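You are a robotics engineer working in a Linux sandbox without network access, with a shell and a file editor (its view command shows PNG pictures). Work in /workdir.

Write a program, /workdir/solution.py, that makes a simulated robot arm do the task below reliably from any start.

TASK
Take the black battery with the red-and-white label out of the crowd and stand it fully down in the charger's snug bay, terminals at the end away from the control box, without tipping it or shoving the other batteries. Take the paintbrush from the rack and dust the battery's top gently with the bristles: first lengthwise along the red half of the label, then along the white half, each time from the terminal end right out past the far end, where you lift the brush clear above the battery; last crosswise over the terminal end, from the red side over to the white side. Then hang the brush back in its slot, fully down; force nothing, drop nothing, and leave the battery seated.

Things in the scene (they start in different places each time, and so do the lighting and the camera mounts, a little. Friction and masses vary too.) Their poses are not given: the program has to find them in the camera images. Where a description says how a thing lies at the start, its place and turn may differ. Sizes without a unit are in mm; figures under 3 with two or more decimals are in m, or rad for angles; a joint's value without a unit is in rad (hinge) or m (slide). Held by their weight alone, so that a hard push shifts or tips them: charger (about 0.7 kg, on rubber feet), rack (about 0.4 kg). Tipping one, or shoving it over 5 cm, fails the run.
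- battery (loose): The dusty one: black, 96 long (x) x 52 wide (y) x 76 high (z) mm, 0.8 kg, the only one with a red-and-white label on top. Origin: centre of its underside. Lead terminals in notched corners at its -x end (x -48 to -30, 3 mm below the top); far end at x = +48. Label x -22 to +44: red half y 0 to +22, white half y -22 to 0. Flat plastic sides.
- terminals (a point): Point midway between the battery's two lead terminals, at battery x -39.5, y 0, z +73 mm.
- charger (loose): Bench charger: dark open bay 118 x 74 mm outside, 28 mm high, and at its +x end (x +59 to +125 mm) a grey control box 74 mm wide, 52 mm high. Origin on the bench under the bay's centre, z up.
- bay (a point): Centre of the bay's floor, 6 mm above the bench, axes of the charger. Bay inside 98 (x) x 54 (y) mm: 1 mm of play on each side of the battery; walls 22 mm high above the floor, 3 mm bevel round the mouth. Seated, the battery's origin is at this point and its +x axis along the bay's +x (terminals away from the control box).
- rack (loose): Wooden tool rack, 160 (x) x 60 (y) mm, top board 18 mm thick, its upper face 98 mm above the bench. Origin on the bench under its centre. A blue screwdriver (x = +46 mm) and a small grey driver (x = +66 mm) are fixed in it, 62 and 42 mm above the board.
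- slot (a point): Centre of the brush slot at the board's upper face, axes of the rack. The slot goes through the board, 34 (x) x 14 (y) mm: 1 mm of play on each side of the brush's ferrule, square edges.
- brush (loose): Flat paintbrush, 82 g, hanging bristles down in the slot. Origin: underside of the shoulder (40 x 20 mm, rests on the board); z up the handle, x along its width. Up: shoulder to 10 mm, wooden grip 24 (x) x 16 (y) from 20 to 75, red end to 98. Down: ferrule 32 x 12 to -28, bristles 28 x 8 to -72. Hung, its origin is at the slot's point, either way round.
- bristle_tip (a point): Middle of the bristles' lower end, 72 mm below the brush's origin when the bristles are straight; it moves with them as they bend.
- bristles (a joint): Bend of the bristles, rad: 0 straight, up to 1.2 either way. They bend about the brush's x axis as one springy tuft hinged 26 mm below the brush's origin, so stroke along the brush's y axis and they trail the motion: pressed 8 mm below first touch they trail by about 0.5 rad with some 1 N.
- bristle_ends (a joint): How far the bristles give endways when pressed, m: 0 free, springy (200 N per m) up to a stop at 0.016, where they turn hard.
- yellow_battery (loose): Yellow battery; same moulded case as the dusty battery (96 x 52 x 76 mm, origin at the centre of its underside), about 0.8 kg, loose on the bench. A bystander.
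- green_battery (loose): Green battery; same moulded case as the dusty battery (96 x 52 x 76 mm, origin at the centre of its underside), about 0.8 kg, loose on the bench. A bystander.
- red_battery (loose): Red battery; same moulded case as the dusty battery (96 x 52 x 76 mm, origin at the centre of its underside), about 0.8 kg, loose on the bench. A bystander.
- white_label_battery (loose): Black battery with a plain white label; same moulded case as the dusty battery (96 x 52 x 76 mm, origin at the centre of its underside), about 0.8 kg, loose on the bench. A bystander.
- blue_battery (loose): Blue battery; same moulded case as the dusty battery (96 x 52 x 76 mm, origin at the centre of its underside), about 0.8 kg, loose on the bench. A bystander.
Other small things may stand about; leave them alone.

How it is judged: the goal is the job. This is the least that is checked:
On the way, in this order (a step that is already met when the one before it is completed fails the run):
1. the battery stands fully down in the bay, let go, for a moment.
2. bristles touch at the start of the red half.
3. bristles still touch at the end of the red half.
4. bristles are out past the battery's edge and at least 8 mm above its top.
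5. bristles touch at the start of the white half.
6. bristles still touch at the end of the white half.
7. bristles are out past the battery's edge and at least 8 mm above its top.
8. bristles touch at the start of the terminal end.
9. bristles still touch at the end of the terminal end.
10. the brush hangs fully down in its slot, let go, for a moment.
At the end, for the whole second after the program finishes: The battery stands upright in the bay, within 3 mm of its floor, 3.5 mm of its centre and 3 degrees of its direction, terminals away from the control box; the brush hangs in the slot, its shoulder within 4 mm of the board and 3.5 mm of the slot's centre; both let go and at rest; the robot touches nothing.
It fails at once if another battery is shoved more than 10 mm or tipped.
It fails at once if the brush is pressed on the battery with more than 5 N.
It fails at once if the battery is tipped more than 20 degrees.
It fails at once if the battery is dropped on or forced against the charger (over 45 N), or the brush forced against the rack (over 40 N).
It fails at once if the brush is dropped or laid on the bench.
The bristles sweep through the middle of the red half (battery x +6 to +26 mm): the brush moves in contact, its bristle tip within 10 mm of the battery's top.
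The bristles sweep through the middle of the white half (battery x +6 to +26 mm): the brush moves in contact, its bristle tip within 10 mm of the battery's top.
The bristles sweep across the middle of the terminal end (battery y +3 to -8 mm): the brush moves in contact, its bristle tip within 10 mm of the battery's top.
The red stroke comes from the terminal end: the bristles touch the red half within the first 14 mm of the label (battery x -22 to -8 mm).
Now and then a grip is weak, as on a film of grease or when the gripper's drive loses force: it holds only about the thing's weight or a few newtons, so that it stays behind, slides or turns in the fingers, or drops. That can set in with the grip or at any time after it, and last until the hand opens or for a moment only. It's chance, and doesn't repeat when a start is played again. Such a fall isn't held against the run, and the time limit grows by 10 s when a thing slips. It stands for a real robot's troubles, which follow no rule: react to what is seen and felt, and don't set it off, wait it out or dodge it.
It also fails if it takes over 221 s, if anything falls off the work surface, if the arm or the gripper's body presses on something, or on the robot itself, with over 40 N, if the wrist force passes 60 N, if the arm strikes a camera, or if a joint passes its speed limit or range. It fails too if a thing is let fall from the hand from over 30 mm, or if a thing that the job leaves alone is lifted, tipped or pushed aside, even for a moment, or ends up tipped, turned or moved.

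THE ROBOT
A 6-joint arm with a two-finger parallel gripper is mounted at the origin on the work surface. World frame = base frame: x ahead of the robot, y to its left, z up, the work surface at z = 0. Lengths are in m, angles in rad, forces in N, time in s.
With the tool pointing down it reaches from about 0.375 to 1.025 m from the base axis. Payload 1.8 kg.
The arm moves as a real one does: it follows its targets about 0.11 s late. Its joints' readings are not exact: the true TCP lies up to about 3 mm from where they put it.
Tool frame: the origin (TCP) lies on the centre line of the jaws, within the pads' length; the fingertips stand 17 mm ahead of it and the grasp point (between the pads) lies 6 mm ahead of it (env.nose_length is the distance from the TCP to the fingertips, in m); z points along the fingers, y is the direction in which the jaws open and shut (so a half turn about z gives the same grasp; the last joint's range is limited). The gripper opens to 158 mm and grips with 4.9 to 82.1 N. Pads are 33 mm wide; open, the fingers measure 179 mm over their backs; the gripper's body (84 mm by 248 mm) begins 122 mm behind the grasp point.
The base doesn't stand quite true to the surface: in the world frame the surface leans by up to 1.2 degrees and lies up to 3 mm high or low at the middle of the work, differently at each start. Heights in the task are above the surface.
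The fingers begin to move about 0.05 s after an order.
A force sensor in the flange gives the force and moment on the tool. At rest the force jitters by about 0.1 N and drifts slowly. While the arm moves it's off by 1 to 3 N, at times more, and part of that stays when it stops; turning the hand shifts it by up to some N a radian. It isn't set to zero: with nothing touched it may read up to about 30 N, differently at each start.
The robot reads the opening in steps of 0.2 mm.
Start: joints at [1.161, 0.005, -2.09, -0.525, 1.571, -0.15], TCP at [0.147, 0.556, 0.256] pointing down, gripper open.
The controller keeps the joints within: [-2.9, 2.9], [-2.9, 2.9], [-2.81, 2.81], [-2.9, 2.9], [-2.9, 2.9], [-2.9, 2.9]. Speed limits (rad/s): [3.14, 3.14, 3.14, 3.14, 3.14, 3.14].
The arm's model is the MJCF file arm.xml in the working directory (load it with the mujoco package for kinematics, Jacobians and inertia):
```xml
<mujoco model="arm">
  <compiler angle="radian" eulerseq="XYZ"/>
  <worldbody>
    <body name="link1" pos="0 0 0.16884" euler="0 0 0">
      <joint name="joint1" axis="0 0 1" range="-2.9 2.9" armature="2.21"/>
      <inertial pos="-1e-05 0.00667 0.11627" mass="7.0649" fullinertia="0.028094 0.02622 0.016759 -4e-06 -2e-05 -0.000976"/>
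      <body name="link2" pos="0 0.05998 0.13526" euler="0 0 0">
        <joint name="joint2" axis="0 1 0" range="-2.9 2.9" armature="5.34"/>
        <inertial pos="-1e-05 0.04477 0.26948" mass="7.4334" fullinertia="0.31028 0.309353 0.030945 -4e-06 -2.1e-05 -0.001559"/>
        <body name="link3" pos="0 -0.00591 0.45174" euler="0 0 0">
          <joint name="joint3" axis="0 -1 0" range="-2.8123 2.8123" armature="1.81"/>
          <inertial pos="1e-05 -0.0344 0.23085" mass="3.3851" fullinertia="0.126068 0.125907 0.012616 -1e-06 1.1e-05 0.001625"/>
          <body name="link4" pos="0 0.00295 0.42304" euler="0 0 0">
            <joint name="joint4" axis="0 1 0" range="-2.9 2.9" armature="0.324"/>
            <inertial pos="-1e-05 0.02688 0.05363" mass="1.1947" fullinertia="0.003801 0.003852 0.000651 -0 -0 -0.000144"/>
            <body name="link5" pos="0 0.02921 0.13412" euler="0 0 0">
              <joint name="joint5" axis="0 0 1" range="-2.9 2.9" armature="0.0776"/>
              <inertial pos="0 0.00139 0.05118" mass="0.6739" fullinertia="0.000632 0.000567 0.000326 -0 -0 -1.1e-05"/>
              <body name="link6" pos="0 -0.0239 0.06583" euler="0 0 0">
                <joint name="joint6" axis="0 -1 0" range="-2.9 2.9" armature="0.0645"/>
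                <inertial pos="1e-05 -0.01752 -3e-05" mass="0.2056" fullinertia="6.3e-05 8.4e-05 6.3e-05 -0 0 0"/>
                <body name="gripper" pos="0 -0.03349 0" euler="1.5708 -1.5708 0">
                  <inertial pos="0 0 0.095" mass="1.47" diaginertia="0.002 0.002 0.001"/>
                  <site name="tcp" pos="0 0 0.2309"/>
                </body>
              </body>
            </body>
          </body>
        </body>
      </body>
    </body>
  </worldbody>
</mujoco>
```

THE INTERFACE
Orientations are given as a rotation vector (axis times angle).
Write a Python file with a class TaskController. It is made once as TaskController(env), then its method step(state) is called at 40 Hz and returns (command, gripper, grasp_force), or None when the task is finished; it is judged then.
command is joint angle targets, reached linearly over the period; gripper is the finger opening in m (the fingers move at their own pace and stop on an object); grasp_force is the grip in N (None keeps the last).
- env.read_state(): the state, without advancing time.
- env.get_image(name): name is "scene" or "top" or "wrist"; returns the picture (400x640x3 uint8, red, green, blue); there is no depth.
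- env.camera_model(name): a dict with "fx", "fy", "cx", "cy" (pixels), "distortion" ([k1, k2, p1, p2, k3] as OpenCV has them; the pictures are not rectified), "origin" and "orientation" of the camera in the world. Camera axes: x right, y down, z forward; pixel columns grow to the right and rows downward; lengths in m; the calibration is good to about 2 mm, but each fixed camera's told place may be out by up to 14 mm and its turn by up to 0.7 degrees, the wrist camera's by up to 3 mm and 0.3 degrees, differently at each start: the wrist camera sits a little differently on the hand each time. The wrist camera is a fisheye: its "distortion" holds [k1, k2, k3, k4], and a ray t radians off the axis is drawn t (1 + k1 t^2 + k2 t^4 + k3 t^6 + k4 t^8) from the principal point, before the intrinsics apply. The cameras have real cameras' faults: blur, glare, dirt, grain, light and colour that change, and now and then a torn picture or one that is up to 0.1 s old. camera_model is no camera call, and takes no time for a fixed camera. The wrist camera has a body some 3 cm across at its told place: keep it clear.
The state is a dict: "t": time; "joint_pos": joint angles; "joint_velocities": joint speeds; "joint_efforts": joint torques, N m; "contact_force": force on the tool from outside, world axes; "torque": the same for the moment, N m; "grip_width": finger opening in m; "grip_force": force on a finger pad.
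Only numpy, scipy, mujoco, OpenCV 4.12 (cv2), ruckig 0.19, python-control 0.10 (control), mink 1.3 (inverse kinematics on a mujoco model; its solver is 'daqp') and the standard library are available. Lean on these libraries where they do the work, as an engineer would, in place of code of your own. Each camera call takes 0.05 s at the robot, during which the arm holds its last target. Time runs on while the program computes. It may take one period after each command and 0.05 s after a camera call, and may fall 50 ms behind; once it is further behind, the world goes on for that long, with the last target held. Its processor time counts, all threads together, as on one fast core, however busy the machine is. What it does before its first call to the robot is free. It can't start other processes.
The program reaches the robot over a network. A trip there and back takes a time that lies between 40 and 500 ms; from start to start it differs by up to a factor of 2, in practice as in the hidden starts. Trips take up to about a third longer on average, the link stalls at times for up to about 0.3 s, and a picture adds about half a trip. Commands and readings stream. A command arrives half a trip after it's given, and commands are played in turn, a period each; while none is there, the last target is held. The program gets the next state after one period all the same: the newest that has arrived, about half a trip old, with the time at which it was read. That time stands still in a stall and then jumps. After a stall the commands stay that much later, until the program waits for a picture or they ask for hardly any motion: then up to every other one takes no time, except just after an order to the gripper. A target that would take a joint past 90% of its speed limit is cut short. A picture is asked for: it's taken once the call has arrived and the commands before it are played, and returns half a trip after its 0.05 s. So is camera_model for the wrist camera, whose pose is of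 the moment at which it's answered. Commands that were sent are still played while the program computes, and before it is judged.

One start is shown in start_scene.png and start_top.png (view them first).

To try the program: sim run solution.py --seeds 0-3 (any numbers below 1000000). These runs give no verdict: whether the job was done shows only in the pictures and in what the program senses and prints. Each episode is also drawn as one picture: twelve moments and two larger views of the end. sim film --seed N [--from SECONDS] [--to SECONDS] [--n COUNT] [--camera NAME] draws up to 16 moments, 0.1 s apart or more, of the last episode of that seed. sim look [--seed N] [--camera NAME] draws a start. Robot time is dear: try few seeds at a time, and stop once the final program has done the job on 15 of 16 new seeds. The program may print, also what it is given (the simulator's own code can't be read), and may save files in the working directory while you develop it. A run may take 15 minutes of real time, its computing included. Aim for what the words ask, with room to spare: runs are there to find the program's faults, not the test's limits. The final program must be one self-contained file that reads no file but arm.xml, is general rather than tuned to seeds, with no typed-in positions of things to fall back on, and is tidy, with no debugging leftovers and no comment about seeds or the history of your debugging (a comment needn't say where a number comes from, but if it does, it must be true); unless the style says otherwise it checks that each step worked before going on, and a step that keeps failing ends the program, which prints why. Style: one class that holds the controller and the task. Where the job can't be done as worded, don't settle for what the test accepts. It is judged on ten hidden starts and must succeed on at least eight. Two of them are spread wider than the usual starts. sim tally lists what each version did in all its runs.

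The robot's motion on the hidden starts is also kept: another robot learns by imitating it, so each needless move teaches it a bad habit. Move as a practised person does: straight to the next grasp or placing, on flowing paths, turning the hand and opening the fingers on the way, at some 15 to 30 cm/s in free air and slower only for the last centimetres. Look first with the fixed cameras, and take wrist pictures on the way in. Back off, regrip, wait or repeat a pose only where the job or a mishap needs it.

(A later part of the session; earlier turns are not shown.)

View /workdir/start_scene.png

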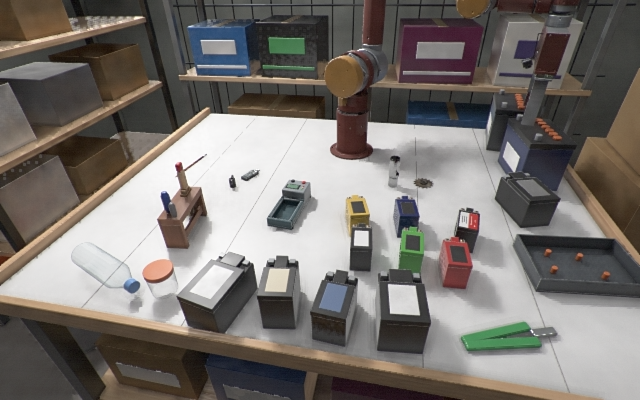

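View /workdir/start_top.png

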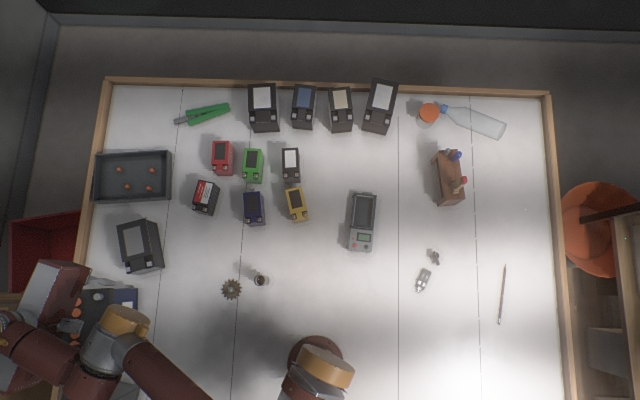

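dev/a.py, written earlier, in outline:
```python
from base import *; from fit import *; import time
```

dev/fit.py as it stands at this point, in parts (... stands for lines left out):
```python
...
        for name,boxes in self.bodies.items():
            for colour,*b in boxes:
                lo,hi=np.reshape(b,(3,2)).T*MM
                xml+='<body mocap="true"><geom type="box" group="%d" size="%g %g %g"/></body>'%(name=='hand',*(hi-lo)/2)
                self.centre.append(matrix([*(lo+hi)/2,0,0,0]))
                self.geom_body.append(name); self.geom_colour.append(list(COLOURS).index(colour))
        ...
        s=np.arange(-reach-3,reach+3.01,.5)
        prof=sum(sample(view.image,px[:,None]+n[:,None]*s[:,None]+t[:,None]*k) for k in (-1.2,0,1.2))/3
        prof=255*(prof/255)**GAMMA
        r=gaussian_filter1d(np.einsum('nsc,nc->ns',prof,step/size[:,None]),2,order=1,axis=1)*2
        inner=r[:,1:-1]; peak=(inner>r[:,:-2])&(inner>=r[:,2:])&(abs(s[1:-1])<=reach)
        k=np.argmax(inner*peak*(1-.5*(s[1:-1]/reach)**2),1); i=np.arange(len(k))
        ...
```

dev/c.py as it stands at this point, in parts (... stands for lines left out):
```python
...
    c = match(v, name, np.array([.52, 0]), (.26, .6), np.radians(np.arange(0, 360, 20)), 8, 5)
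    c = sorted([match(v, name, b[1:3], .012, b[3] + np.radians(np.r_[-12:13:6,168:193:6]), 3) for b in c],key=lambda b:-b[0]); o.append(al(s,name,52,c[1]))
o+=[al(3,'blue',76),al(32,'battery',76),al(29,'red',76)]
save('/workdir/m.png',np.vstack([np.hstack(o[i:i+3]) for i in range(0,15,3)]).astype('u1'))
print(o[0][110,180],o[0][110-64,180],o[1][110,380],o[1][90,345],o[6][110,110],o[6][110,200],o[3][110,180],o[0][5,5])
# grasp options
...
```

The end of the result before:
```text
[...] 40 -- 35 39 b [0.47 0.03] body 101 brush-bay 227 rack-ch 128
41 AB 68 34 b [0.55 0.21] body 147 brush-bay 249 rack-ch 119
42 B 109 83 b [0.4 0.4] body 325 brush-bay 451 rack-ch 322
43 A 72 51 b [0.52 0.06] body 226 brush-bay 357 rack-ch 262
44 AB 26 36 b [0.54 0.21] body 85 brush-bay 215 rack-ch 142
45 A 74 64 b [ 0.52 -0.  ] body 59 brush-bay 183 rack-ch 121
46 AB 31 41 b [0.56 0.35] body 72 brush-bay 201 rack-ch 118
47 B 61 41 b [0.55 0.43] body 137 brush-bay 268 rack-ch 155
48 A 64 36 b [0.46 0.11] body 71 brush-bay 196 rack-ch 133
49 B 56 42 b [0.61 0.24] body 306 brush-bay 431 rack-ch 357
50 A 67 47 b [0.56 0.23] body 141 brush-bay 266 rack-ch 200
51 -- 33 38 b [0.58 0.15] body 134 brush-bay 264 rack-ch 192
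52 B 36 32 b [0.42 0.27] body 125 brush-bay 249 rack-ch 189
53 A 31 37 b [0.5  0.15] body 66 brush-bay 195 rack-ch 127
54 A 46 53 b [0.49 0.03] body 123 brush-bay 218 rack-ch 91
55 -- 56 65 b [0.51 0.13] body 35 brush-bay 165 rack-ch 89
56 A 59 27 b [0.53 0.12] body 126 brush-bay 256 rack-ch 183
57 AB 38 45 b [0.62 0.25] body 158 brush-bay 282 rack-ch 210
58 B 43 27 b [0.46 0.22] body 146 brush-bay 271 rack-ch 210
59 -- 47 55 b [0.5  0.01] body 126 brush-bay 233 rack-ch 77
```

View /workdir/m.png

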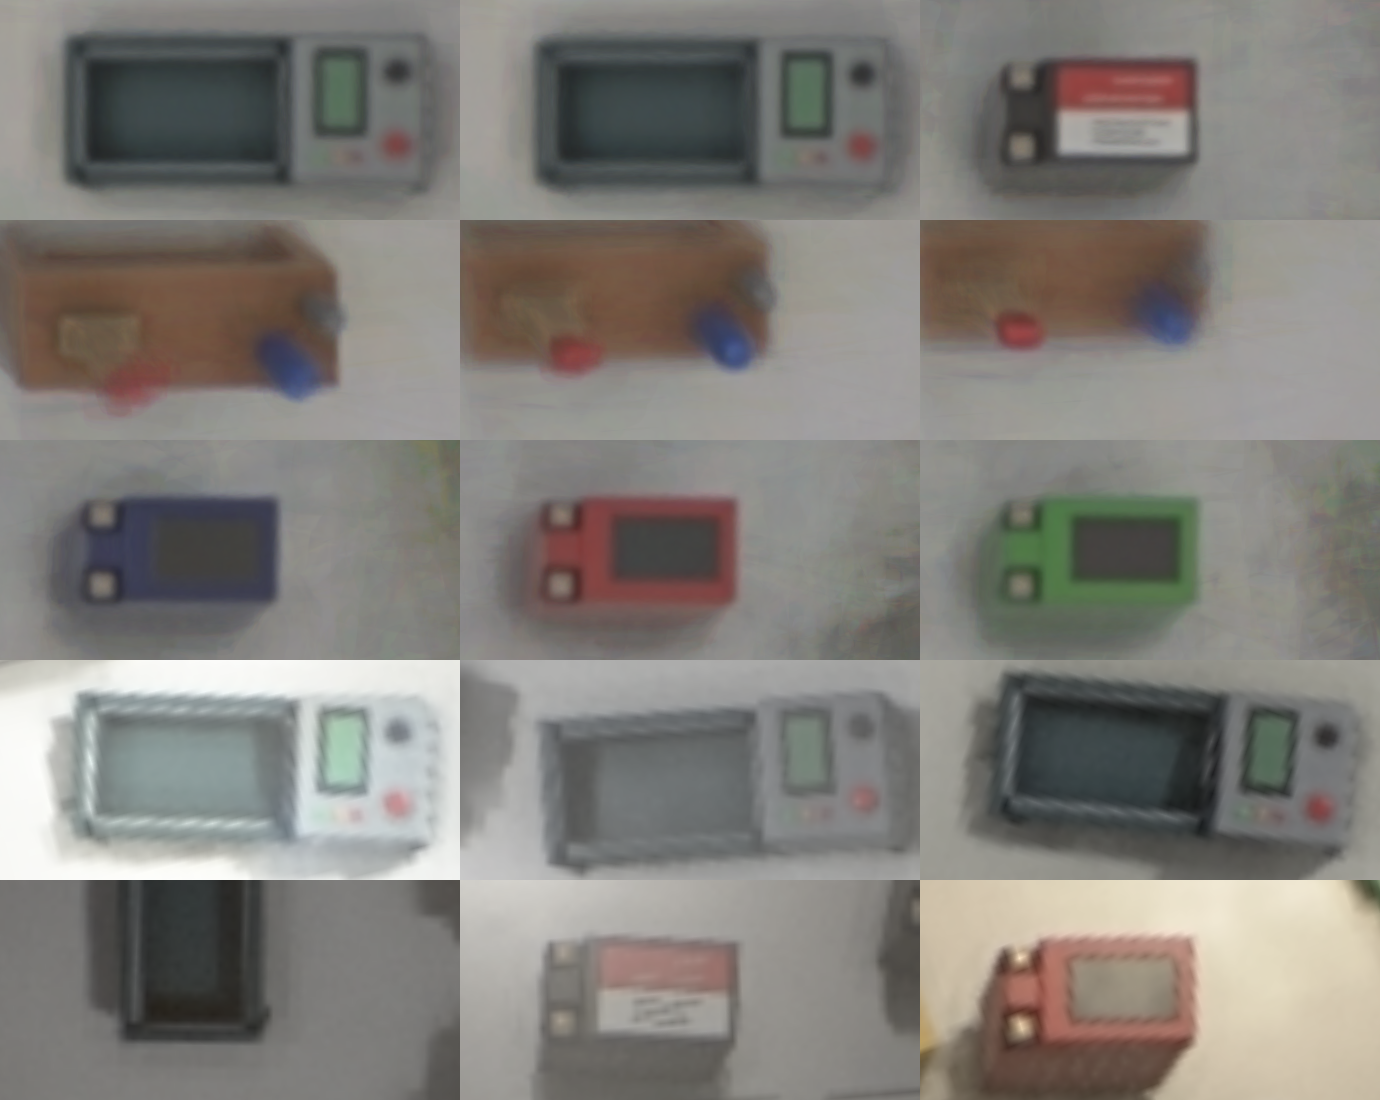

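```bash
cd /workdir; cat > solution.py <<'E'
"""Seat the dusty battery in the charger, dust its top with the brush and hang the brush back.

Every thing is modelled as a few coloured boxes. The fixed cameras find the things roughly by
template matching. Wrist pictures then refine them, the bench's lean and the camera's mounting
together, by fitting the boxes' edges in an iterated Kalman filter. The task is a generator that
yields once a control period.

A pose is (x, y, z, roll, pitch, yaw). The hand frame is the tool frame turned so that z is up.
"""
import functools
import itertools
from collections import deque
from types import SimpleNamespace

import cv2
import mink
import mujoco
import numpy as np
import ruckig
from scipy.ndimage import gaussian_filter1d
from scipy.spatial.transform import Rotation

MM, DEG = 1e-3, np.pi / 180
MM_DEG = np.array([MM, MM, MM, DEG, DEG, DEG])
PERIOD = 0.025
FLIP = np.diag([1.0, -1.0, -1.0, 1.0])

# Motion: m/s, rad/s, and the (acceleration, jerk) limits of shifting and of turning.
FREE_SPEED, NEAR_SPEED, STROKE_SPEED, TURN_SPEED = 0.28, 0.12, 0.08, 1.7
SHIFT_LIMITS, TURN_LIMITS = (0.8, 6.0), (4.0, 25.0)
WRIST_RANGE = 2.8
TRIES = 4

COLOURS = dict(
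    bench=(215, 215, 215), black=(60, 60, 62), red=(205, 60, 60), white=(230, 230, 230),
    lead=(170, 160, 150), yellow=(205, 180, 80), green=(95, 170, 85), blue=(75, 75, 125),
    brick=(175, 70, 75), dark=(85, 85, 85), teal=(85, 105, 112), pit=(50, 65, 70),
    grey=(150, 155, 160), display=(110, 170, 125), wood=(155, 108, 78), tan=(175, 150, 105),
    azure=(55, 85, 190), driver=(110, 115, 120), steel=(140, 140, 140), bristle=(110, 85, 50),
    hand=(0, 0, 0))
PALETTE = np.array(list(COLOURS.values()), float)
NO_EDGES = [list(COLOURS).index(c) for c in ('azure', 'driver', 'hand')]
OPPONENT = np.array([[0.2, 0.2, 0.2], [1, -1, 0], [0.55, 0.55, -1.1]], np.float32)


def battery_boxes(case, *label):
    return [(case, -30, 48, -26, 26, 0, 76), (case, -48, -30, -26, 26, 0, 64),
            (case, -48, -30, -9, 9, 64, 76), ('lead', -45, -34, 12, 23, 64, 73),
            ('lead', -45, -34, -23, -12, 64, 73), *((*patch, 76, 76.2) for patch in label)]


# Boxes in each thing's own frame: (colour, x from, x to, y from, y to, z from, z to) in mm.
BYSTANDERS = {
    f'{name} battery': battery_boxes(case, (label, -15, 41, -17, 17))
    for name, case, label in [('yellow', 'yellow', 'dark'), ('green', 'green', 'dark'),
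                              ('red', 'brick', 'dark'), ('blue', 'blue', 'dark'),
                              ('white-label', 'black', 'white')]}
THINGS = dict(
    battery=battery_boxes('black', ('red', -22, 44, 0, 22), ('white', -22, 44, -22, 0)),
    charger=[('teal', -59, 59, 30, 37, 0, 28), ('teal', -59, 59, -37, -30, 0, 28),
             ('teal', -59, -52, -30, 30, 0, 28), ('teal', 52, 59, -30, 30, 0, 28),
             ('teal', -52, 52, -30, 30, 0, 25), ('pit', -49, 49, -27, 27, 25, 25.1),
             ('grey', 59, 125, -37, 37, 0, 52), ('dark', 71, 97, -13, 29, 52, 53),
             ('display', 74, 94, -10, 26, 53, 53.2), ('red', 107, 118, -24, -13, 52, 56),
             ('dark', 107, 118, 13, 24, 52, 56)],
    rack=[('wood', -80, 80, -30, 30, 80, 98), ('wood', -80, -68, -30, 30, 0, 80),
          ('wood', 68, 80, -30, 30, 0, 80), ('azure', 36, 56, -19, 1, 98, 160),
          ('driver', 60, 72, 6, 18, 98, 140)],
    brush=[('tan', -20, 20, -10, 10, 0, 10), ('tan', -12, 12, -8, 8, 10, 75),
           ('red', -11, 11, -7, 7, 75, 97), ('steel', -16, 16, -6, 6, -28, 0),
           ('bristle', -14, 14, -4, 4, -72, -28)],
    **BYSTANDERS)
HAND = dict(
    hand=[('hand', -42, 42, -124, 124, 116, 200)],
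    left=[('hand', -17, 17, 0, 11, -17, 20), ('hand', -19, 19, 0, 19, 20, 116)],
    right=[('hand', -17, 17, -11, 0, -17, 20), ('hand', -19, 19, -19, 0, 20, 116)])
BAY = np.array([0, 0, 6, 0, 0, 0]) * MM_DEG
SLOT = np.array([-42, 0, 98, 0, 0, 0]) * MM_DEG
BATTERY_TOP, BRISTLE_TIP = 76 * MM, 72 * MM

# Level cuts by which a thing is recognised: (z, x from, x to, y from, y to, OPPONENT channels).
LAYERS = dict(
    {name: [(76, -54, 54, -30, 30, [0, 1, 2])] for name in ['battery', *BYSTANDERS]},
    charger=[(28, -68, 52, -48, 48, [0, 1, 2]), (52, 56, 128, -36, 36, [0, 1, 2])],
    rack=[(98, -84, 84, -42, 42, [0, 1, 2]), (148, 22, 70, -33, 15, [2]),
          (188, -66, -18, -24, 24, [1])])
WORK_CENTRE, WORK_REACH = np.array([0.53, 0.0]), (0.27, 0.62)

# The filter's state is one pose for each of these. 'mount' is the error of the wrist camera's
# told place, 'sway' the error of the joint readings at one picture.
FRAMES = ['bench', 'mount', 'sway', *THINGS]
HAND_ROW = 262  # Below this row of a wrist picture the gripper's body is in the way.


def matrix(pose):
    """Homogeneous transforms of one pose or of an array of poses."""
    pose = np.asarray(pose, float)
    flat = pose.reshape(-1, 6)
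    T = np.tile(np.eye(4), (len(flat), 1, 1))
    T[:, :3, :3] = Rotation.from_euler('xyz', flat[:, 3:]).as_matrix()
    T[:, :3, 3] = flat[:, :3]
    return T.reshape(pose.shape[:-1] + (4, 4))


def pose_of(T):
    return np.r_[T[:3, 3], Rotation.from_matrix(T[:3, :3]).as_euler('xyz')]


def shift(x=0.0, y=0.0, z=0.0, yaw=0.0):
    return matrix([x, y, z, 0, 0, yaw])


def carry(T, points):
    return points @ T[:3, :3].T + T[:3, 3]


def wrap(angle):
    return (angle + np.pi) % (2 * np.pi) - np.pi


def camera_pose(lens):
    T = shift(*lens['origin'])
    T[:3, :3] = Rotation.from_rotvec(lens['orientation']).as_matrix()
    return T


def project(lens, points):
    """Pixels of points given in the camera's frame, for a fisheye or an ordinary lens."""
    z = np.maximum(points[..., 2], 1e-3)
    x, y, k = points[..., 0] / z, points[..., 1] / z, lens['distortion']
    r2 = x * x + y * y + 1e-18
    if len(k) == 4:
        angle = np.arctan(np.sqrt(r2))
        scale = angle * np.polyval([*k[::-1], 1], angle ** 2) / np.sqrt(r2)
        x, y = x * scale, y * scale
    else:
        scale = np.polyval([k[4], k[1], k[0], 1], np.minimum(r2, 1.5))
        x, y = (x * scale + 2 * k[2] * x * y + k[3] * (r2 + 2 * x * x),
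                y * scale + 2 * k[3] * x * y + k[2] * (r2 + 2 * y * y))
    return np.stack([lens['fx'] * x + lens['cx'], lens['fy'] * y + lens['cy']], -1)


def sample(image, pixels):
    return cv2.remap(image, pixels.astype(np.float32), None, cv2.INTER_LINEAR,
                     borderMode=cv2.BORDER_REPLICATE)


@functools.cache
def templates(name, step):
    """The thing's layers as seen from straight above, at `step` mm a pixel."""
    boxes = THINGS[name] + ([('red', -54, -30, -8, 8, 173, 196)] if name == 'rack' else [])
    pictures = []
    for z, x0, x1, y0, y1, channels in LAYERS[name]:
        plan = np.full((x1 - x0, y1 - y0, 3), COLOURS['bench'], np.float32)
        for colour, xa, xb, ya, yb, low, high in sorted(boxes, key=lambda box: box[6]):
            if low <= z + 2 and high >= z - 12:
                rows, columns = np.maximum([[xa - x0, xb - x0], [ya - y0, yb - y0]], 0)
                plan[slice(*rows), slice(*columns)] = COLOURS[colour]
        plan = cv2.GaussianBlur(plan, (0, 0), 1 + step / 4)
        plan = cv2.resize(plan, None, fx=1 / step, fy=1 / step, interpolation=cv2.INTER_AREA)
        pictures.append(plan @ OPPONENT[channels].T)
    return pictures


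def match(view, name, centre, reach, yaws, step, count=1):
    """The `count` best places, as rows (score, x, y, yaw), for a thing standing near `centre`."""
    cell, reach = step * MM, np.broadcast_to(reach, 2)
    half = reach + 1.2 * MM * np.abs([layer[1:5] for layer in LAYERS[name]]).max()
    shape = (2 * half / cell).astype(int)
    grid = centre - half + cell * np.moveaxis(np.indices(shape), 0, -1)
    image = view.image if step < 5 else cv2.GaussianBlur(view.image, (0, 0), 1)
    plans = []
    for z, *_, channels in LAYERS[name]:
        points = carry(view.from_bench, np.dstack([grid, np.full(shape, z * MM)]))
        plans.append(sample(image, project(view.lens, points)) @ OPPONENT[channels].T)
    found = []
    for yaw in yaws:
        turn = shift(yaw=yaw)[:2, :2]
        margin = np.ceil(np.abs(turn.T) @ reach / cell).astype(int)
        score = 0
        for layer, plan, template in zip(LAYERS[name], plans, templates(name, step)):
            first = half / cell + turn @ (np.array([layer[1], layer[3]]) / step + 0.5 - margin)
            turned = cv2.warpAffine(plan, np.c_[turn[::-1, ::-1], first[::-1]],
                                    (2 * margin + template.shape[:2])[::-1].tolist(),
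                                    flags=cv2.INTER_LINEAR | cv2.WARP_INVERSE_MAP)
            score = score + cv2.matchTemplate(turned, template, cv2.TM_CCOEFF_NORMED) / len(plans)
        for _ in range(count):
            at = np.array(np.unravel_index(score.argmax(), score.shape))
            found.append((score[tuple(at)], *(centre + turn @ (at - margin) * cell), yaw))
            cv2.circle(score, at[::-1].tolist(), 40 // step, -1, -1)
    found, best = np.array(sorted(found, reverse=True)), []
    while len(found) and len(best) < count:
        best.append(found[0])
        found = found[np.linalg.norm(found[:, 1:3] - found[0, 1:3], axis=1) > 0.03]
    return best


@functools.cache
def edge_points(name):
    """Rows (point, direction, edge number) along a thing's edges, but for those in its shadow."""
    rows = []
    edges = itertools.product(THINGS[name], range(3), (0, 1), (0, 1))
    for number, ((_, *box), axis, i, j) in enumerate(edges):
        box = np.reshape(box, (3, 2))
        u, v = [a for a in range(3) if a != axis]
        length = box[axis, 1] - box[axis, 0]
        if length < 8 or (v == 2 and j == 0 and name != 'brush'):
            continue
        for along in np.linspace(box[axis, 0] + 3, box[axis, 1] - 3, int(length / 3)):
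            point = np.zeros(3)
            point[[axis, u, v]] = along, box[u, i], box[v, j]
            rows.append([*point * MM, *np.eye(3)[axis], number])
    return np.array(rows)


def profile(change, speed):
    """Share of a straight, jerk-limited move that is done at the end of each period."""
    length, turn = np.linalg.norm(change[:3]) + 1e-6, np.linalg.norm(change[3:]) + 1e-6
    limits = np.minimum(np.array([speed, *SHIFT_LIMITS]) / length,
                        np.array([TURN_SPEED, *TURN_LIMITS]) / turn)
    move, trajectory = ruckig.InputParameter(1), ruckig.Trajectory(1)
    move.current_position, move.target_position = [0.0], [1.0]
    move.max_velocity, move.max_acceleration, move.max_jerk = limits[:, None].tolist()
    ruckig.Ruckig(1).calculate(move, trajectory)
    times = np.linspace(0, trajectory.duration, int(trajectory.duration / PERIOD) + 2)[1:]
    return np.array([trajectory.at_time(t)[0][0] for t in times])


def blended(start, legs):
    """Poses, a period apart, along legs (goal, speed, blend).

    Each leg sets out when the one before it has `blend` metres left to go.
    """
    parts, begin, at = [], 0, start
    for goal, speed, blend in legs:
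        change = goal - at
        share = profile(change, speed)
        parts.append((begin, share, change))
        begin += np.argmax((1 - share) * np.linalg.norm(change[:3]) <= blend + 1e-9)
        at = goal
    ticks = np.arange(max(begin + len(share) for begin, share, _ in parts))
    return start + sum(np.outer(np.interp(ticks - begin, np.arange(len(share)), share, left=0), change)
                       for begin, share, change in parts)


class TaskController:
    def __init__(self, env):
        cv2.setNumThreads(1)
        self.env = env
        self.arm = mink.Configuration(mujoco.MjModel.from_xml_path('arm.xml'))
        self.reach_task = mink.FrameTask('tcp', 'site', position_cost=1.0, orientation_cost=1.0)
        self.joint_limits = [mink.ConfigurationLimit(self.arm.model)]
        self.build_world()
        self.mean = np.zeros((len(FRAMES), 6))
        self.covariance = np.eye(self.mean.size)
        self.parent = dict.fromkeys(THINGS, 'bench')
        self.assume('bench', 0, (0, 0, 4, 0.7, 0.7, 0))
        self.assume('mount', 0, (2, 2, 2, 0.2, 0.2, 0.2))
        self.rough = set()  # Things that only the fixed cameras have seen.
        self.forces = deque(maxlen=3)  # Latest force readings, in the hand frame.
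        self.force_zero = np.zeros(3)
        self.opening, self.grip = 0.158, 60.0
        self.joints = self.pose = None
        self.script = self.job()

    def step(self, state):
        self.sense(state)
        if self.joints is None:
            self.joints, self.pose = np.array(state['joint_pos']), pose_of(self.hand)
        try:
            next(self.script)
        except StopIteration:
            return None
        except RuntimeError as reason:
            print(f'Stopped: {reason}')
            return None
        self.arm.update(self.joints)
        self.reach_task.set_target(mink.SE3.from_matrix(matrix(self.pose) @ FLIP))
        for _ in range(2):
            velocity = mink.solve_ik(self.arm, [self.reach_task], PERIOD, 'daqp', 1e-9,
                                     limits=self.joint_limits)
            self.arm.integrate_inplace(velocity, PERIOD)
        self.joints = self.arm.q
        return self.joints, self.opening, self.grip

    # ---------------------------------------------------------------- sensing

    def sense(self, state):
        self.state = state
        self.arm.update(np.array(state['joint_pos']))
        self.hand = self.arm.get_transform_frame_to_world('tcp', 'site').as_matrix() @ FLIP
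        self.forces.append(self.hand[:3, :3].T @ state['contact_force'])

    def tare(self):
        self.force_zero = np.mean(self.forces, axis=0)

    @property
    def force(self):
        """Force on the hand since the last tare, in world axes."""
        return self.hand[:3, :3] @ (np.mean(self.forces, axis=0) - self.force_zero)

    @property
    def width(self):
        return self.state['grip_width']

    # ---------------------------------------------------------------- model of the scene

    def build_world(self):
        """A MuJoCo model of all boxes, for sight lines and clearances."""
        boxes = [(name, *box) for name, shape in {**THINGS, **HAND}.items() for box in shape]
        spans = np.reshape([box[2:] for box in boxes], (-1, 3, 2)) * MM
        bodies = ''.join(
            '<body mocap="true"><geom type="box" group="%d" size="%g %g %g"/></body>'
            % (box[0] == 'hand', *np.diff(span)[:, 0] / 2) for box, span in zip(boxes, spans))
        self.world = mujoco.MjModel.from_xml_string(f'<mujoco><worldbody>{bodies}</worldbody></mujoco>')
        self.world_data = mujoco.MjData(self.world)
        self.box_owner = np.array([box[0] for box in boxes])
        self.box_centre = np.array([shift(*centre) for centre in spans.mean(2)])
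        # The last entry serves rays that hit no box.
        self.box_colour = np.array([list(COLOURS).index(box[1]) for box in boxes] + [0])

    def assume(self, name, pose, spread, parent=None):
        """Set a frame's pose in its parent afresh, with standard deviations in mm and degrees."""
        index = FRAMES.index(name)
        block = slice(6 * index, 6 * index + 6)
        self.mean[index] = pose
        self.covariance[block, :] = self.covariance[:, block] = 0
        self.loosen(name, spread)
        if parent:
            self.parent[name] = parent

    def loosen(self, name, spread):
        diagonal = 6 * FRAMES.index(name) + np.arange(6)
        self.covariance[diagonal, diagonal] += (spread * MM_DEG + 1e-6) ** 2

    def local(self, name):
        return self.mean[FRAMES.index(name)]

    def frames(self, hand=None, mean=None):
        """World transforms of everything, for one filter state or for an array of them."""
        hand = self.hand if hand is None else hand
        own = dict(zip(FRAMES, np.moveaxis(matrix(self.mean if mean is None else mean), -3, 0)))
        sway = hand @ own['sway'] @ np.linalg.inv(hand)
        world = dict(hand=hand, camera=hand @ own['mount'] @ self.told_mount,
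                     bench=sway @ shift(*WORK_CENTRE) @ own['bench'] @ shift(*-WORK_CENTRE))
        for name in sorted(THINGS, key=lambda name: self.parent[name] in THINGS):
            world[name] = world[self.parent[name]] @ own[name]
        return world

    def where(self, name):
        return self.frames()[name]

    def arrange(self, frames, width):
        frames = dict(frames, left=frames['hand'] @ shift(y=width / 2),
                      right=frames['hand'] @ shift(y=-width / 2))
        boxes = np.array([frames[name] for name in self.box_owner]) @ self.box_centre
        self.world_data.mocap_pos[:] = boxes[:, :3, 3]
        self.world_data.mocap_quat[:] = Rotation.from_matrix(boxes[:, :3, :3]).as_quat(scalar_first=True)
        mujoco.mj_kinematics(self.world, self.world_data)

    def cast(self, eye, points):
        """Colour number of, and distance to, the first box on the way to each point."""
        rays = points.reshape(-1, 3) - eye
        rays /= np.linalg.norm(rays, axis=1, keepdims=True)
        box, distance = np.zeros(len(rays), np.int32), np.zeros(len(rays))
        mujoco.mj_multiRay(self.world, self.world_data, eye, rays.ravel(),
                           np.array([1, 0, 0, 0, 0, 0], np.uint8), True, -1, box, distance, None,
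                           len(rays), 10.0)
        shape = points.shape[:-1]
        return self.box_colour[box].reshape(shape), np.where(box < 0, 10, distance).reshape(shape)

    def clearance(self, hand, width, ignore=(), limit=0.03):
        """Least distance, up to `limit`, from the hand and what it holds to the other things."""
        self.arrange(self.frames(hand), width)
        moving = np.isin(self.box_owner, [*HAND, *(n for n in THINGS if self.parent[n] == 'hand')])
        still = ~moving & ~np.isin(self.box_owner, ignore)
        centre, radius = self.world_data.geom_xpos, self.world.geom_rbound
        gap = np.linalg.norm(centre[:, None] - centre, axis=2) - radius[:, None] - radius
        pairs = np.argwhere(np.outer(moving, still) & (gap < limit))
        return min((mujoco.mj_geomDistance(self.world, self.world_data, a, b, limit, None)
                    for a, b in pairs), default=limit)

    # ---------------------------------------------------------------- vision

    def fixed_view(self, camera):
        lens = self.env.camera_model(camera)
        return SimpleNamespace(image=self.env.get_image(camera).astype(np.float32), lens=lens,
                               from_bench=np.linalg.inv(camera_pose(lens)))

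    def survey(self, names):
        """Find things anywhere on the bench with the fixed cameras. Returns those not found."""
        self.top, side = self.fixed_view('top'), self.fixed_view('scene')
        candidates = []
        for name in names:
            for place in match(self.top, name, WORK_CENTRE, WORK_REACH, np.arange(0, 360, 20) * DEG, 8, 6):
                yaws = place[3] + np.r_[-12:13:6, 168:193:6] * DEG
                place, = match(self.top, name, place[1:3], 0.012, yaws, 3)
                confirmed, = match(side, name, place[1:3], 0.036, place[3:], 3)
                candidates.append((0.7 * place[0] + 0.3 * confirmed[0], name, place))
        taken = {}
        for score, name, place in sorted(candidates, key=lambda c: -c[0]):
            vacant = all(np.linalg.norm(place[1:3] - other) > 0.055 for other in taken.values())
            if name not in taken and vacant and score > 0.4:
                yaws = place[3] + np.arange(-4, 5, 2) * DEG
                (_, x, y, yaw), = match(self.top, name, place[1:3], 0.004, yaws, 2)
                self.assume(name, (x, y, 0, 0, 0, yaw), (8, 8, 0.4, 0.1, 0.1, 3), 'bench')
                self.rough.add(name)
                taken[name] = place[1:3]
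        return [name for name in names if name not in taken]

    def pin(self, view):
        """Place the roughly known things that lie well inside a wrist picture."""
        frames = self.frames()
        view.from_bench = np.linalg.inv(frames['camera']) @ frames['bench']
        self.arrange(frames, self.width)
        for name in [name for name in LAYERS if name in self.rough]:
            z, x0, x1, y0, y1, _ = LAYERS[name][0]
            grid = itertools.product(np.linspace(x0, x1, 5), np.linspace(y0, y1, 3), [z])
            points = carry(frames[name], np.array(list(grid)) * MM)
            pixels = project(view.lens, carry(np.linalg.inv(frames['camera']), points))
            distance = self.cast(frames['camera'][:3, 3], points)[1]
            free = distance > np.linalg.norm(points - frames['camera'][:3, 3], axis=1) - 0.06
            if np.mean(free & (pixels > 0).all(1) & (pixels < [640, HAND_ROW + 10]).all(1)) < 0.75:
                continue
            pose = self.local(name)
            first = self.rough == set(LAYERS)
            (score, *place, yaw), = match(view, name, pose[:2], 0.04 if first else 0.024,
                                          pose[5] + np.array([-3, 0, 3]) * DEG, 2)
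            if score > 0.5:
                # The fixed camera's error is much the same for all things.
                error = place - pose[:2]
                for other in self.rough if first else [name]:
                    self.local(other)[:2] += error
                pose[5] = yaw
                self.rough.remove(name)

    def find_edges(self, view, frames, name, reach):
        """Search up to `reach` pixels across each visible edge point of a thing for its colour step."""
        rows, eye = edge_points(name), frames['camera'][:3, 3]
        to_camera = np.linalg.inv(frames['camera'])
        points, along = carry(frames[name], rows[:, :3]), rows[:, 3:6] @ frames[name][:3, :3].T
        distance = np.linalg.norm(points - eye, axis=1)
        across = np.cross(points - eye, along)
        across *= (distance / view.lens['fx'] / np.linalg.norm(across, axis=1))[:, None]
        probes = np.array([-4, -1.8, -0.15, 0.15, 1.8, 4])[:, None]
        colour, depth = self.cast(eye, points[:, None] + across[:, None] * probes)
        pixel, ahead, beside = project(
            view.lens, carry(to_camera, np.array([points, points + along * MM, points + across])))
        stretch = np.linalg.norm(ahead - pixel, axis=1, keepdims=True)
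        tangent = (ahead - pixel) / (stretch + 1e-9)
        normal = tangent[:, ::-1] * [1, -1]
        normal *= np.sign(np.sum(normal * (beside - pixel), axis=1, keepdims=True))
        contrast = PALETTE[colour[:, 3]] - PALETTE[colour[:, 2]]
        size = np.linalg.norm(contrast, axis=1, keepdims=True)
        use = ((size[:, 0] > 50) & (colour[:, 1] == colour[:, 2]) & (colour[:, 3] == colour[:, 4])
               & ~np.isin(colour, NO_EDGES).any(1) & (np.abs(depth[:, 2:4].min(1) - distance) < 0.003)
               & (stretch[:, 0] > 0.08) & (pixel > 8).all(1) & (pixel < [632, HAND_ROW]).all(1))
        if not use.any():
            return None
        rows, pixel, tangent, normal = rows[use], pixel[use], tangent[use], normal[use]
        colour = colour[use, 2:4]
        offsets = np.arange(-reach - 3, reach + 3.01, 0.5)
        line = pixel[:, None] + normal[:, None] * offsets[:, None]
        light = sum(sample(view.light, line + tangent[:, None] * k) for k in (-1, 0, 1)) / 3
        slope = 2 * gaussian_filter1d(np.einsum('nsc,nc->ns', light, contrast[use] / size[use]),
                                      2, axis=1, order=1)
        inner, offsets = slope[:, 1:-1], offsets[1:-1]
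        peak = (inner > slope[:, :-2]) & (inner >= slope[:, 2:]) & (np.abs(offsets) <= reach)
        best = np.argmax(inner * peak * (1 - 0.5 * (offsets / reach) ** 2), axis=1)
        each = np.arange(len(best))
        before, top, after = (slope[each, best + k] for k in range(3))
        found = peak[each, best] & (top > 2)
        offset = offsets[best] + found * 0.25 * (before - after) / np.minimum(before - 2 * top + after, -1e-6)
        # The points of one edge share most of their error.
        _, edge, count = np.unique(rows[:, 6], return_inverse=True, return_counts=True)
        return dict(point=rows[:, :3], normal=normal, target=pixel + normal * offset[:, None], found=found,
                    variance=0.25 ** 2 * count[edge] + (8 / np.maximum(top, 1)) ** 2,
                    owner=np.full(len(rows), FRAMES.index(name)), edge=rows[:, 6],
                    pair=np.sort(colour) @ [len(COLOURS), 1], side=np.sign(colour[:, 1] - colour[:, 0]))

    def fit(self, view, names, reaches=(6, 3, 2.5)):
        """Update the filter from a wrist picture. Returns the share of each thing's edges that fit.

        Blur and overexposure shift the border between two colours toward one of them, so each pair
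        of colours on each thing gets an offset of its own.
        """
        prior_mean, information = self.mean.copy(), np.linalg.inv(self.covariance)
        size, tiny = self.mean.size, 1e-6
        for reach in reaches:
            frames = self.frames()
            self.arrange(frames, self.width)
            seen = {name: edges for name in names if (edges := self.find_edges(view, frames, name, reach))}
            if not seen:
                return dict.fromkeys(THINGS, 0.0)
            nudged = self.frames(mean=self.mean + tiny * np.eye(size + 1, size, -1).reshape(size + 1, -1, 6))
            to_camera = np.linalg.inv(nudged['camera'])
            for name, edges in seen.items():
                T = (to_camera @ nudged[name])[:, :3]
                points = np.c_[edges['point'], np.ones(len(edges['point']))]
                pixels = project(view.lens, points @ T[0].T + tiny * np.eye(4, 3, -1)[:, None])
                miss = np.sum((pixels - edges['target']) * edges['normal'], axis=-1)
                by_entry = ((miss[1:] - miss[0]).T[:, :, None] * points[:, None]).reshape(-1, 12)
                edges.update(miss=miss[0], jacobian=by_entry @ (T[1:] - T[0]).reshape(size, 12).T / tiny ** 2)
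            edges = SimpleNamespace(**{key: np.concatenate([e[key] for e in seen.values()]) for key in edges})
            kinds, kind = np.unique(edges.owner * len(COLOURS) ** 2 + edges.pair, return_inverse=True)
            jacobian = np.c_[edges.jacobian, np.eye(len(kinds))[kind] * edges.side[:, None]]
            prior = np.eye(jacobian.shape[1]) / 0.6 ** 2
            prior[:size, :size] = information
            pull, miss = prior[:, :size] @ (self.mean - prior_mean).ravel(), edges.miss
            for scale in np.geomspace(reach, 0.7, 5):
                weight = edges.found / edges.variance / (1 + (miss / scale) ** 2) ** 1.5
                hessian = prior + jacobian.T @ (jacobian * weight[:, None])
                change = -np.linalg.solve(hessian, pull + jacobian.T @ (weight * edges.miss))
                miss = edges.miss + jacobian @ change
            self.mean += change[:size].reshape(-1, 6)
        self.covariance = np.linalg.inv(hessian)[:size, :size]
        fits = edges.found & (np.abs(miss) < 1)
        owned = {name: edges.owner == FRAMES.index(name) for name in THINGS}
        return {name: fits[mine].sum() / max(mine.sum(), 20) for name, mine in owned.items()}

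    def wrist_view(self):
        image = self.env.get_image('wrist').astype(np.float32)
        self.sense(self.env.read_state())
        return SimpleNamespace(image=image, light=255 * (image / 255) ** 2.2, lens=self.wrist_lens)

    def look(self, *needed):
        """Refine the scene from a wrist picture. Returns whether the needed things were seen well."""
        yield from self.wait(0.25)
        for _ in range(3):
            view = self.wrist_view()
            before = self.mean.copy(), self.covariance.copy(), set(self.rough)
            self.assume('sway', 0, (0.5, 0.5, 0.5, 0.1, 0.1, 0.1))
            for name in THINGS:
                if self.parent[name] == 'bench':
                    self.loosen(name, (1.5, 1.5, 0, 0, 0, 0.5))
            self.pin(view)
            hung = self.parent['brush'] != 'hand'
            quality = self.fit(view, [n for n in THINGS if n not in self.rough and not (n == 'brush' and hung)])
            if all(quality[name] > 0.45 for name in needed):
                return True
            self.mean, self.covariance, self.rough = before
            yield from self.wait(0.1)
        return False

    # ---------------------------------------------------------------- motion

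    def wait(self, seconds):
        for _ in range(round(seconds / PERIOD)):
            yield

    @staticmethod
    def wrist_angle(T):
        """Angle of the last joint with the hand upright at T."""
        base = np.arctan2(T[1, 3], T[0, 3]) - np.arcsin(0.0623 / np.hypot(T[0, 3], T[1, 3]))
        return wrap(base - np.arctan2(T[1, 0], T[0, 0]))

    def goal(self, T):
        """Pose of a hand transform, with the yaw wound so that the last joint stays in range."""
        pose = pose_of(T)
        direction = np.arctan2(pose[1], pose[0]) - self.wrist_angle(T)
        pose[5] = direction + wrap(pose[5] - direction)
        return pose

    def move(self, *legs, stop=None):
        """Flow through legs (hand transform, speed, blend). Returns False if `stop` cut it short."""
        path = blended(self.pose, [(self.goal(T), speed, blend) for T, speed, blend in legs])
        for tick, self.pose in enumerate(path):
            yield
            if stop and stop():
                speed = np.linalg.norm((path[tick] - path[max(tick - 1, 0)]) * [1, 1, 1, 0.2, 0.2, 0.2]) / PERIOD
                rates = np.linspace(1, 0, int(speed / 1.5 / PERIOD) + 2)[1:-1]
                for at in tick + np.cumsum(rates):
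                    self.pose = np.array([np.interp(at, np.arange(len(path)), axis) for axis in path.T])
                    yield
                return False
        return True

    def route(self, goal, width, floor=0.0, start=None, blend=0.02):
        """Legs up, across and down to a hand transform, crossing as low as the scene allows."""
        a, b = self.pose if start is None else self.goal(start), self.goal(goal)
        line = np.linspace(a, b, int(np.linalg.norm((b - a)[:2]) / 0.03) + 3)
        height = max(a[2], b[2], floor)
        for _ in range(12):
            line[:, 2] = height
            if all(self.clearance(T, width, limit=0.01) >= 0.01 for T in matrix(line[1:-1])):
                break
            height += 0.015
        up, across = matrix(line[[0, -1]])
        return [(up, FREE_SPEED, blend), (across, FREE_SPEED, 0.06), (goal, FREE_SPEED, 0.004)]

    def to_put(self, name, T):
        """Hand transform that brings the held thing to T."""
        return T @ np.linalg.inv(matrix(self.local(name)))

    def close_on(self, name, size, grip):
        """Grip a thing. Returns whether the fingers stopped on it."""
        self.opening, self.grip = 0.0, grip
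        widths = deque(maxlen=3)
        for _ in range(round(1.5 / PERIOD)):
            yield
            widths.append(self.width)
            if self.state['grip_force'] > 0.7 * grip and np.ptp(widths) < 0.5 * MM:
                break
        if abs(self.width - size) > 3 * MM:
            return False
        # The pads centre and square the thing; only its place along them and its turn between them are free.
        x, _, z, roll, pitch, yaw = pose_of(np.linalg.inv(self.hand) @ self.where(name))
        quarter = round(yaw / (np.pi / 2))
        tilt, spread = ((roll, 0), (0.5, 0.1)) if quarter % 2 else ((0, pitch), (0.1, 0.5))
        self.assume(name, (x, 0, z, *tilt, quarter * np.pi / 2), (1, 0.1, 1, *spread, 0.1), 'hand')
        self.held_width = self.width
        return True

    def let_go(self, opening):
        self.opening = opening
        for _ in range(round(1.5 / PERIOD)):
            yield
            if self.width > opening - 4 * MM:
                return
        raise RuntimeError('the fingers do not open')

    def lost(self):
        return self.width < self.held_width - 4 * MM

    def lower(self, name, seat, stages, limit):
        """Lower the held thing onto `seat` through stages (height above it, speed) until it presses
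        with `limit` newtons. Returns how high it stopped."""
        legs = [(self.to_put(name, seat @ shift(z=height)), speed, 0.08 * speed) for height, speed in stages]
        yield from self.move(*legs, stop=lambda: self.force[2] > limit or np.hypot(*self.force[:2]) > 15 or self.lost())
        yield from self.wait(0.3)
        return (np.linalg.inv(seat) @ self.where(name))[2, 3]

    # ---------------------------------------------------------------- the task

    def job(self):
        self.wrist_lens = self.env.camera_model('wrist')
        self.sense(self.env.read_state())
        self.told_mount = np.linalg.inv(self.hand) @ camera_pose(self.wrist_lens)
        missing = self.survey(list(LAYERS))
        self.assume('brush', SLOT, (0.5, 0.5, 0.2, 0.2, 0.2, 0.5), 'rack')
        if missing:
            print(missing)
        yield from self.seat_battery()
        yield from self.dust()

    def seat_battery(self):
        grasp = shift(z=0.068, yaw=np.pi / 2)
        size = 0.096
        self.tare()
        hover = self.where('battery') @ shift(z=0.09) @ grasp
        self.opening = size + 0.014
        yield from self.move(*self.route(hover, 0.158))
        ok = yield from self.look('battery')
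        self.tare()
        at = self.where('battery') @ grasp
        yield from self.move((shift(z=0.035) @ at, FREE_SPEED, 0.004), (at, 0.07, 0))
        yield from self.wait(0.1)
        ok = yield from self.close_on('battery', size, 60)
        seat = self.where('charger') @ matrix(BAY)
        hover = self.to_put('battery', seat @ shift(z=0.1)) @ shift(x=-0.06)
        ok = yield from self.move(*self.route(hover, size), stop=self.lost)
        ok = yield from self.look('battery', 'charger')
        self.tare()
        seat = self.where('charger') @ matrix(BAY)
        yield from self.move((self.to_put('battery', seat @ shift(z=0.1)), FREE_SPEED, 0.05),
                             (self.to_put('battery', seat @ shift(z=0.035)), NEAR_SPEED, 0))
        height = yield from self.lower('battery', seat, [(0.016, 0.015), (0.005, 0.03), (-0.005, 0.008)], 6)
        print('battery height', height, self.force)
        yield from self.let_go(size + 0.012)
        self.assume('battery', BAY, (0.6, 0.6, 0.2, 0.1, 0.1, 0.5), 'charger')

    def dust(self):
        grasp = shift(z=0.045)
        hover = self.where('brush') @ shift(z=0.09) @ grasp
        yield from self.move(*self.route(hover, self.width, blend=0.1))
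        self.opening = 0.04
        ok = yield from self.look('rack')
        self.tare()
        at = self.where('brush') @ grasp
        yield from self.move((shift(z=0.03) @ at, FREE_SPEED, 0.004), (at, 0.06, 0))
        yield from self.wait(0.3)
        ok = yield from self.close_on('brush', 0.016, 40)
        print('brush', self.width, self.force)
        here = matrix(self.pose)

        def tip(x, y, z, yaw):
            return self.to_put('brush', self.where('battery') @ shift(x * MM, y * MM, BATTERY_TOP + BRISTLE_TIP + z * MM, yaw))
        out = here @ shift(z=0.09)
        yield from self.move((here @ shift(z=0.028), 0.05, 0.004), (out, NEAR_SPEED, 0.008), *self.route(tip(-24, 12, 20, np.pi / 2), 0.016, start=out)[1:])
        ok = yield from self.look('battery')
        self.tare()
        for y in (12, -12):
            yaw = np.pi / 2
            yield from self.move((tip(-24, y, 18, yaw), FREE_SPEED, 0.015), (tip(-24, y, -6, yaw), 0.04, 0.001), (tip(82, y, -6, yaw), STROKE_SPEED, 0.003), (tip(82, y, 18, yaw), NEAR_SPEED, 0.003))
        yaw = np.pi
        yield from self.move((tip(-38, 20, 18, yaw), FREE_SPEED, 0.005), (tip(-38, 20, -6, yaw), 0.04, 0.001), (tip(-38, -58, -6, yaw), STROKE_SPEED, 0.003), (tip(-38, -58, 18, yaw), NEAR_SPEED, 0.003))
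        slot = self.where('rack') @ matrix(SLOT)
        yield from self.move(*self.route(self.to_put('brush', slot @ shift(z=0.09)), 0.016, blend=0.005))
        ok = yield from self.look('rack')
        self.tare()
        slot = self.where('rack') @ matrix(SLOT)
        height = yield from self.lower('brush', slot, [(0.036, 0.06), (0.024, 0.01), (0.005, 0.03), (-0.005, 0.008)], 4)
        print('brush height', height, self.force)
        yield from self.let_go(0.04)
        self.assume('brush', SLOT, (0.5, 0.5, 0.2, 0.2, 0.2, 0.5), 'rack')
        yield from self.move((matrix(self.pose) @ shift(z=0.09), FREE_SPEED, 0))
        ok = yield from self.look('rack')
E
cat > dev/wrap.py <<'E'
import sys, pickle, time, numpy as np
sys.path.insert(0,'/workdir')
import solution as S
np.set_printoptions(precision=2,suppress=True,linewidth=170)
class Logged(S.TaskController):
    def __init__(s,env):
        super().__init__(env); s.log=[]; s.pics=[]; s.fixed=[]; s.tag=f'{time.time()%1e6:.4f}'; print('TAG',s.tag)
    def fixed_view(s,c):
        v=super().fixed_view(c); s.fixed.append((c,v.image.astype('u1'),v.lens)); return v
    def wrist_view(s):
        v=super().wrist_view(); s.pics.append(dict(im=v.image.astype('u1'),hand=s.hand.copy(),st=s.state,pre=(s.mean.copy(),s.covariance.copy(),dict(s.parent),set(s.rough)))); return v
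    def fit(s,view,names,*a,**k):
        q=super().fit(view,names,*a,**k); s.pics[-1]['post']=(s.mean.copy(),s.covariance.copy(),dict(s.parent),set(s.rough)); return q
    def look(s,*n,**k):
        ok=yield from super().look(*n,**k); L=lambda n:s.local(n)/S.MM_DEG
        print(f"  look t={s.state['t']:.1f}",n,ok,'bench',L('bench')[2:5],'mount',L('mount'),*[f'{m} {L(m)}' for m in ('battery','brush') if s.parent[m]!='bench' and s.parent[m]!='rack']); return ok
    def step(s,st):
        try: r=super().step(st)
        except Exception:
            s.dump(); raise
        s.log.append(np.r_[st['t'],s.pose,S.pose_of(s.hand),s.force,st['contact_force'],st['torque'],st['grip_width'],st['grip_force'],s.opening])
        if r is None: s.dump()
        return r
    def dump(s): pickle.dump(dict(log=np.array(s.log),pics=s.pics,fixed=s.fixed,lens=s.wrist_lens,mount=s.told_mount),open(f'/workdir/data/run_{s.tag}.pkl','wb'))
TaskController=Logged
E
cat > dev/run.sh <<'E'
#!/bin/bash
cd /workdir; sim run ${2:-dev/wrap.py} --seeds $1 > data/out.txt 2>&1
python - <<'P'
import re,os
seed=None
for l in open('/workdir/data/out.txt'):
    m=re.match(r'seed (\d+):',l)
    if m: seed=m[1]
    m=re.search(r'TAG (\S+)',l)
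    if m:
        f=f'/workdir/data/run_{m[1]}.pkl'
        if os.path.exists(f): os.rename(f,f'/workdir/data/s{seed}.pkl')
    elif 'printed:' not in l: print(l,end='')
P
E
chmod +x dev/run.sh
cat > dev/plot.py <<'E'
import pickle,sys,numpy as np,matplotlib; matplotlib.use('Agg'); import matplotlib.pyplot as plt
d=pickle.load(open(f'/workdir/data/s{sys.argv[1]}.pkl','rb')); L=d['log']
if len(sys.argv)>2: L=L[(L[:,0]>float(sys.argv[2]))&(L[:,0]<float(sys.argv[3]))]
t=L[:,0]; f,a=plt.subplots(5,1,figsize=(18,12),sharex=True)
a[0].plot(t,L[:,3]*1e3,t,L[:,9]*1e3); a[0].set_ylabel('z')
from scipy.spatial import cKDTree
P=L[:,1:4]; dense=np.array([np.interp(np.arange(0,len(P),.02),np.arange(len(P)),c) for c in P.T]).T
e=np.array([ (lambda w:L[i,7:10]-w[np.argmin(np.linalg.norm(w-L[i,7:10],axis=1))])(dense[max(0,i-25)*50:i*50+1]) for i in range(len(L))])
a[1].plot(t,e*1e3); a[1].set_ylim(-3,3); a[1].set_ylabel('path err')
a[2].plot(t,L[:,13:16]); a[2].set_ylabel('F'); a[3].plot(t,L[:,13:16]); a[3].set_ylim(-3,3)
a[4].plot(t,L[:,22]*1e3,t,L[:,23],t[1:],np.linalg.norm(np.diff(P,axis=0),axis=1)*4e3)
for x in a: x.grid()
for p in d['pics']:
    if t[0]<p['st']['t']<t[-1]: a[0].axvline(p['st']['t'],c='r')
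plt.tight_layout(); plt.savefig('/workdir/m.png',dpi=90)
E
dev/run.sh 1 && python dev/plot.py 1
```

```text
seed 1: ran (39.18 s, 1.57 s of it while the program computed)
  peaks (forces smoothed over 0.04 s; joint_speed as a share of its limit): {'wrist_N': 27.92, 'joint_speed': 0.57}
      look t=5.4 ('battery',) True bench [-3.69 -0.43 -0.61] mount [ 0.15 -0.    0.92  0.05 -0.03 -0.01]
      look t=11.4 ('battery', 'charger') False bench [-3.69 -0.43 -0.61] mount [ 0.15 -0.    0.92  0.05 -0.03 -0.01] battery [  0.03   0.   -68.14  -0.02   0.   -90.  ]
    battery height 0.0031085599284937896 [-12.49   8.63  31.51]
      look t=18.3 ('rack',) False bench [-3.69 -0.43 -0.61] mount [ 0.15 -0.    0.92  0.05 -0.03 -0.01] battery [0. 0. 6. 0. 0. 0.]
    brush 0.015872 [-0.79 -0.83  0.88]
      look t=23.3 ('battery',) True bench [-3.21 -0.58 -0.14] mount [-1.94 -1.51  1.43  0.16  0.05 -0.  ] battery [-0.   -0.01  6.01 -0.   -0.   -0.01] brush [  0.65   0.   -45.22   0.02  -0.15   0.  ]
      look t=34.6 ('rack',) True bench [-0.29 -0.31 -0.21] mount [ 0.43 -1.24  3.23 -0.1  -0.21 -0.15] battery [-0.    0.    6.   -0.   -0.   -0.03] brush [  2.53   0.01 -45.86   0.01   0.09   0.  ]
    brush height 0.0402482915206699 [-1.19 -4.07 10.73]
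      look t=37.7 ('rack',) True bench [ 0.07 -0.38 -0.33] mount [ 0.46 -1.2   3.13 -0.11 -0.2  -0.16] battery [-0.    0.01  6.   -0.   -0.   -0.03]
seed 1 drawn, picture: /workdir/pics/film_4_1.png
1 run
```

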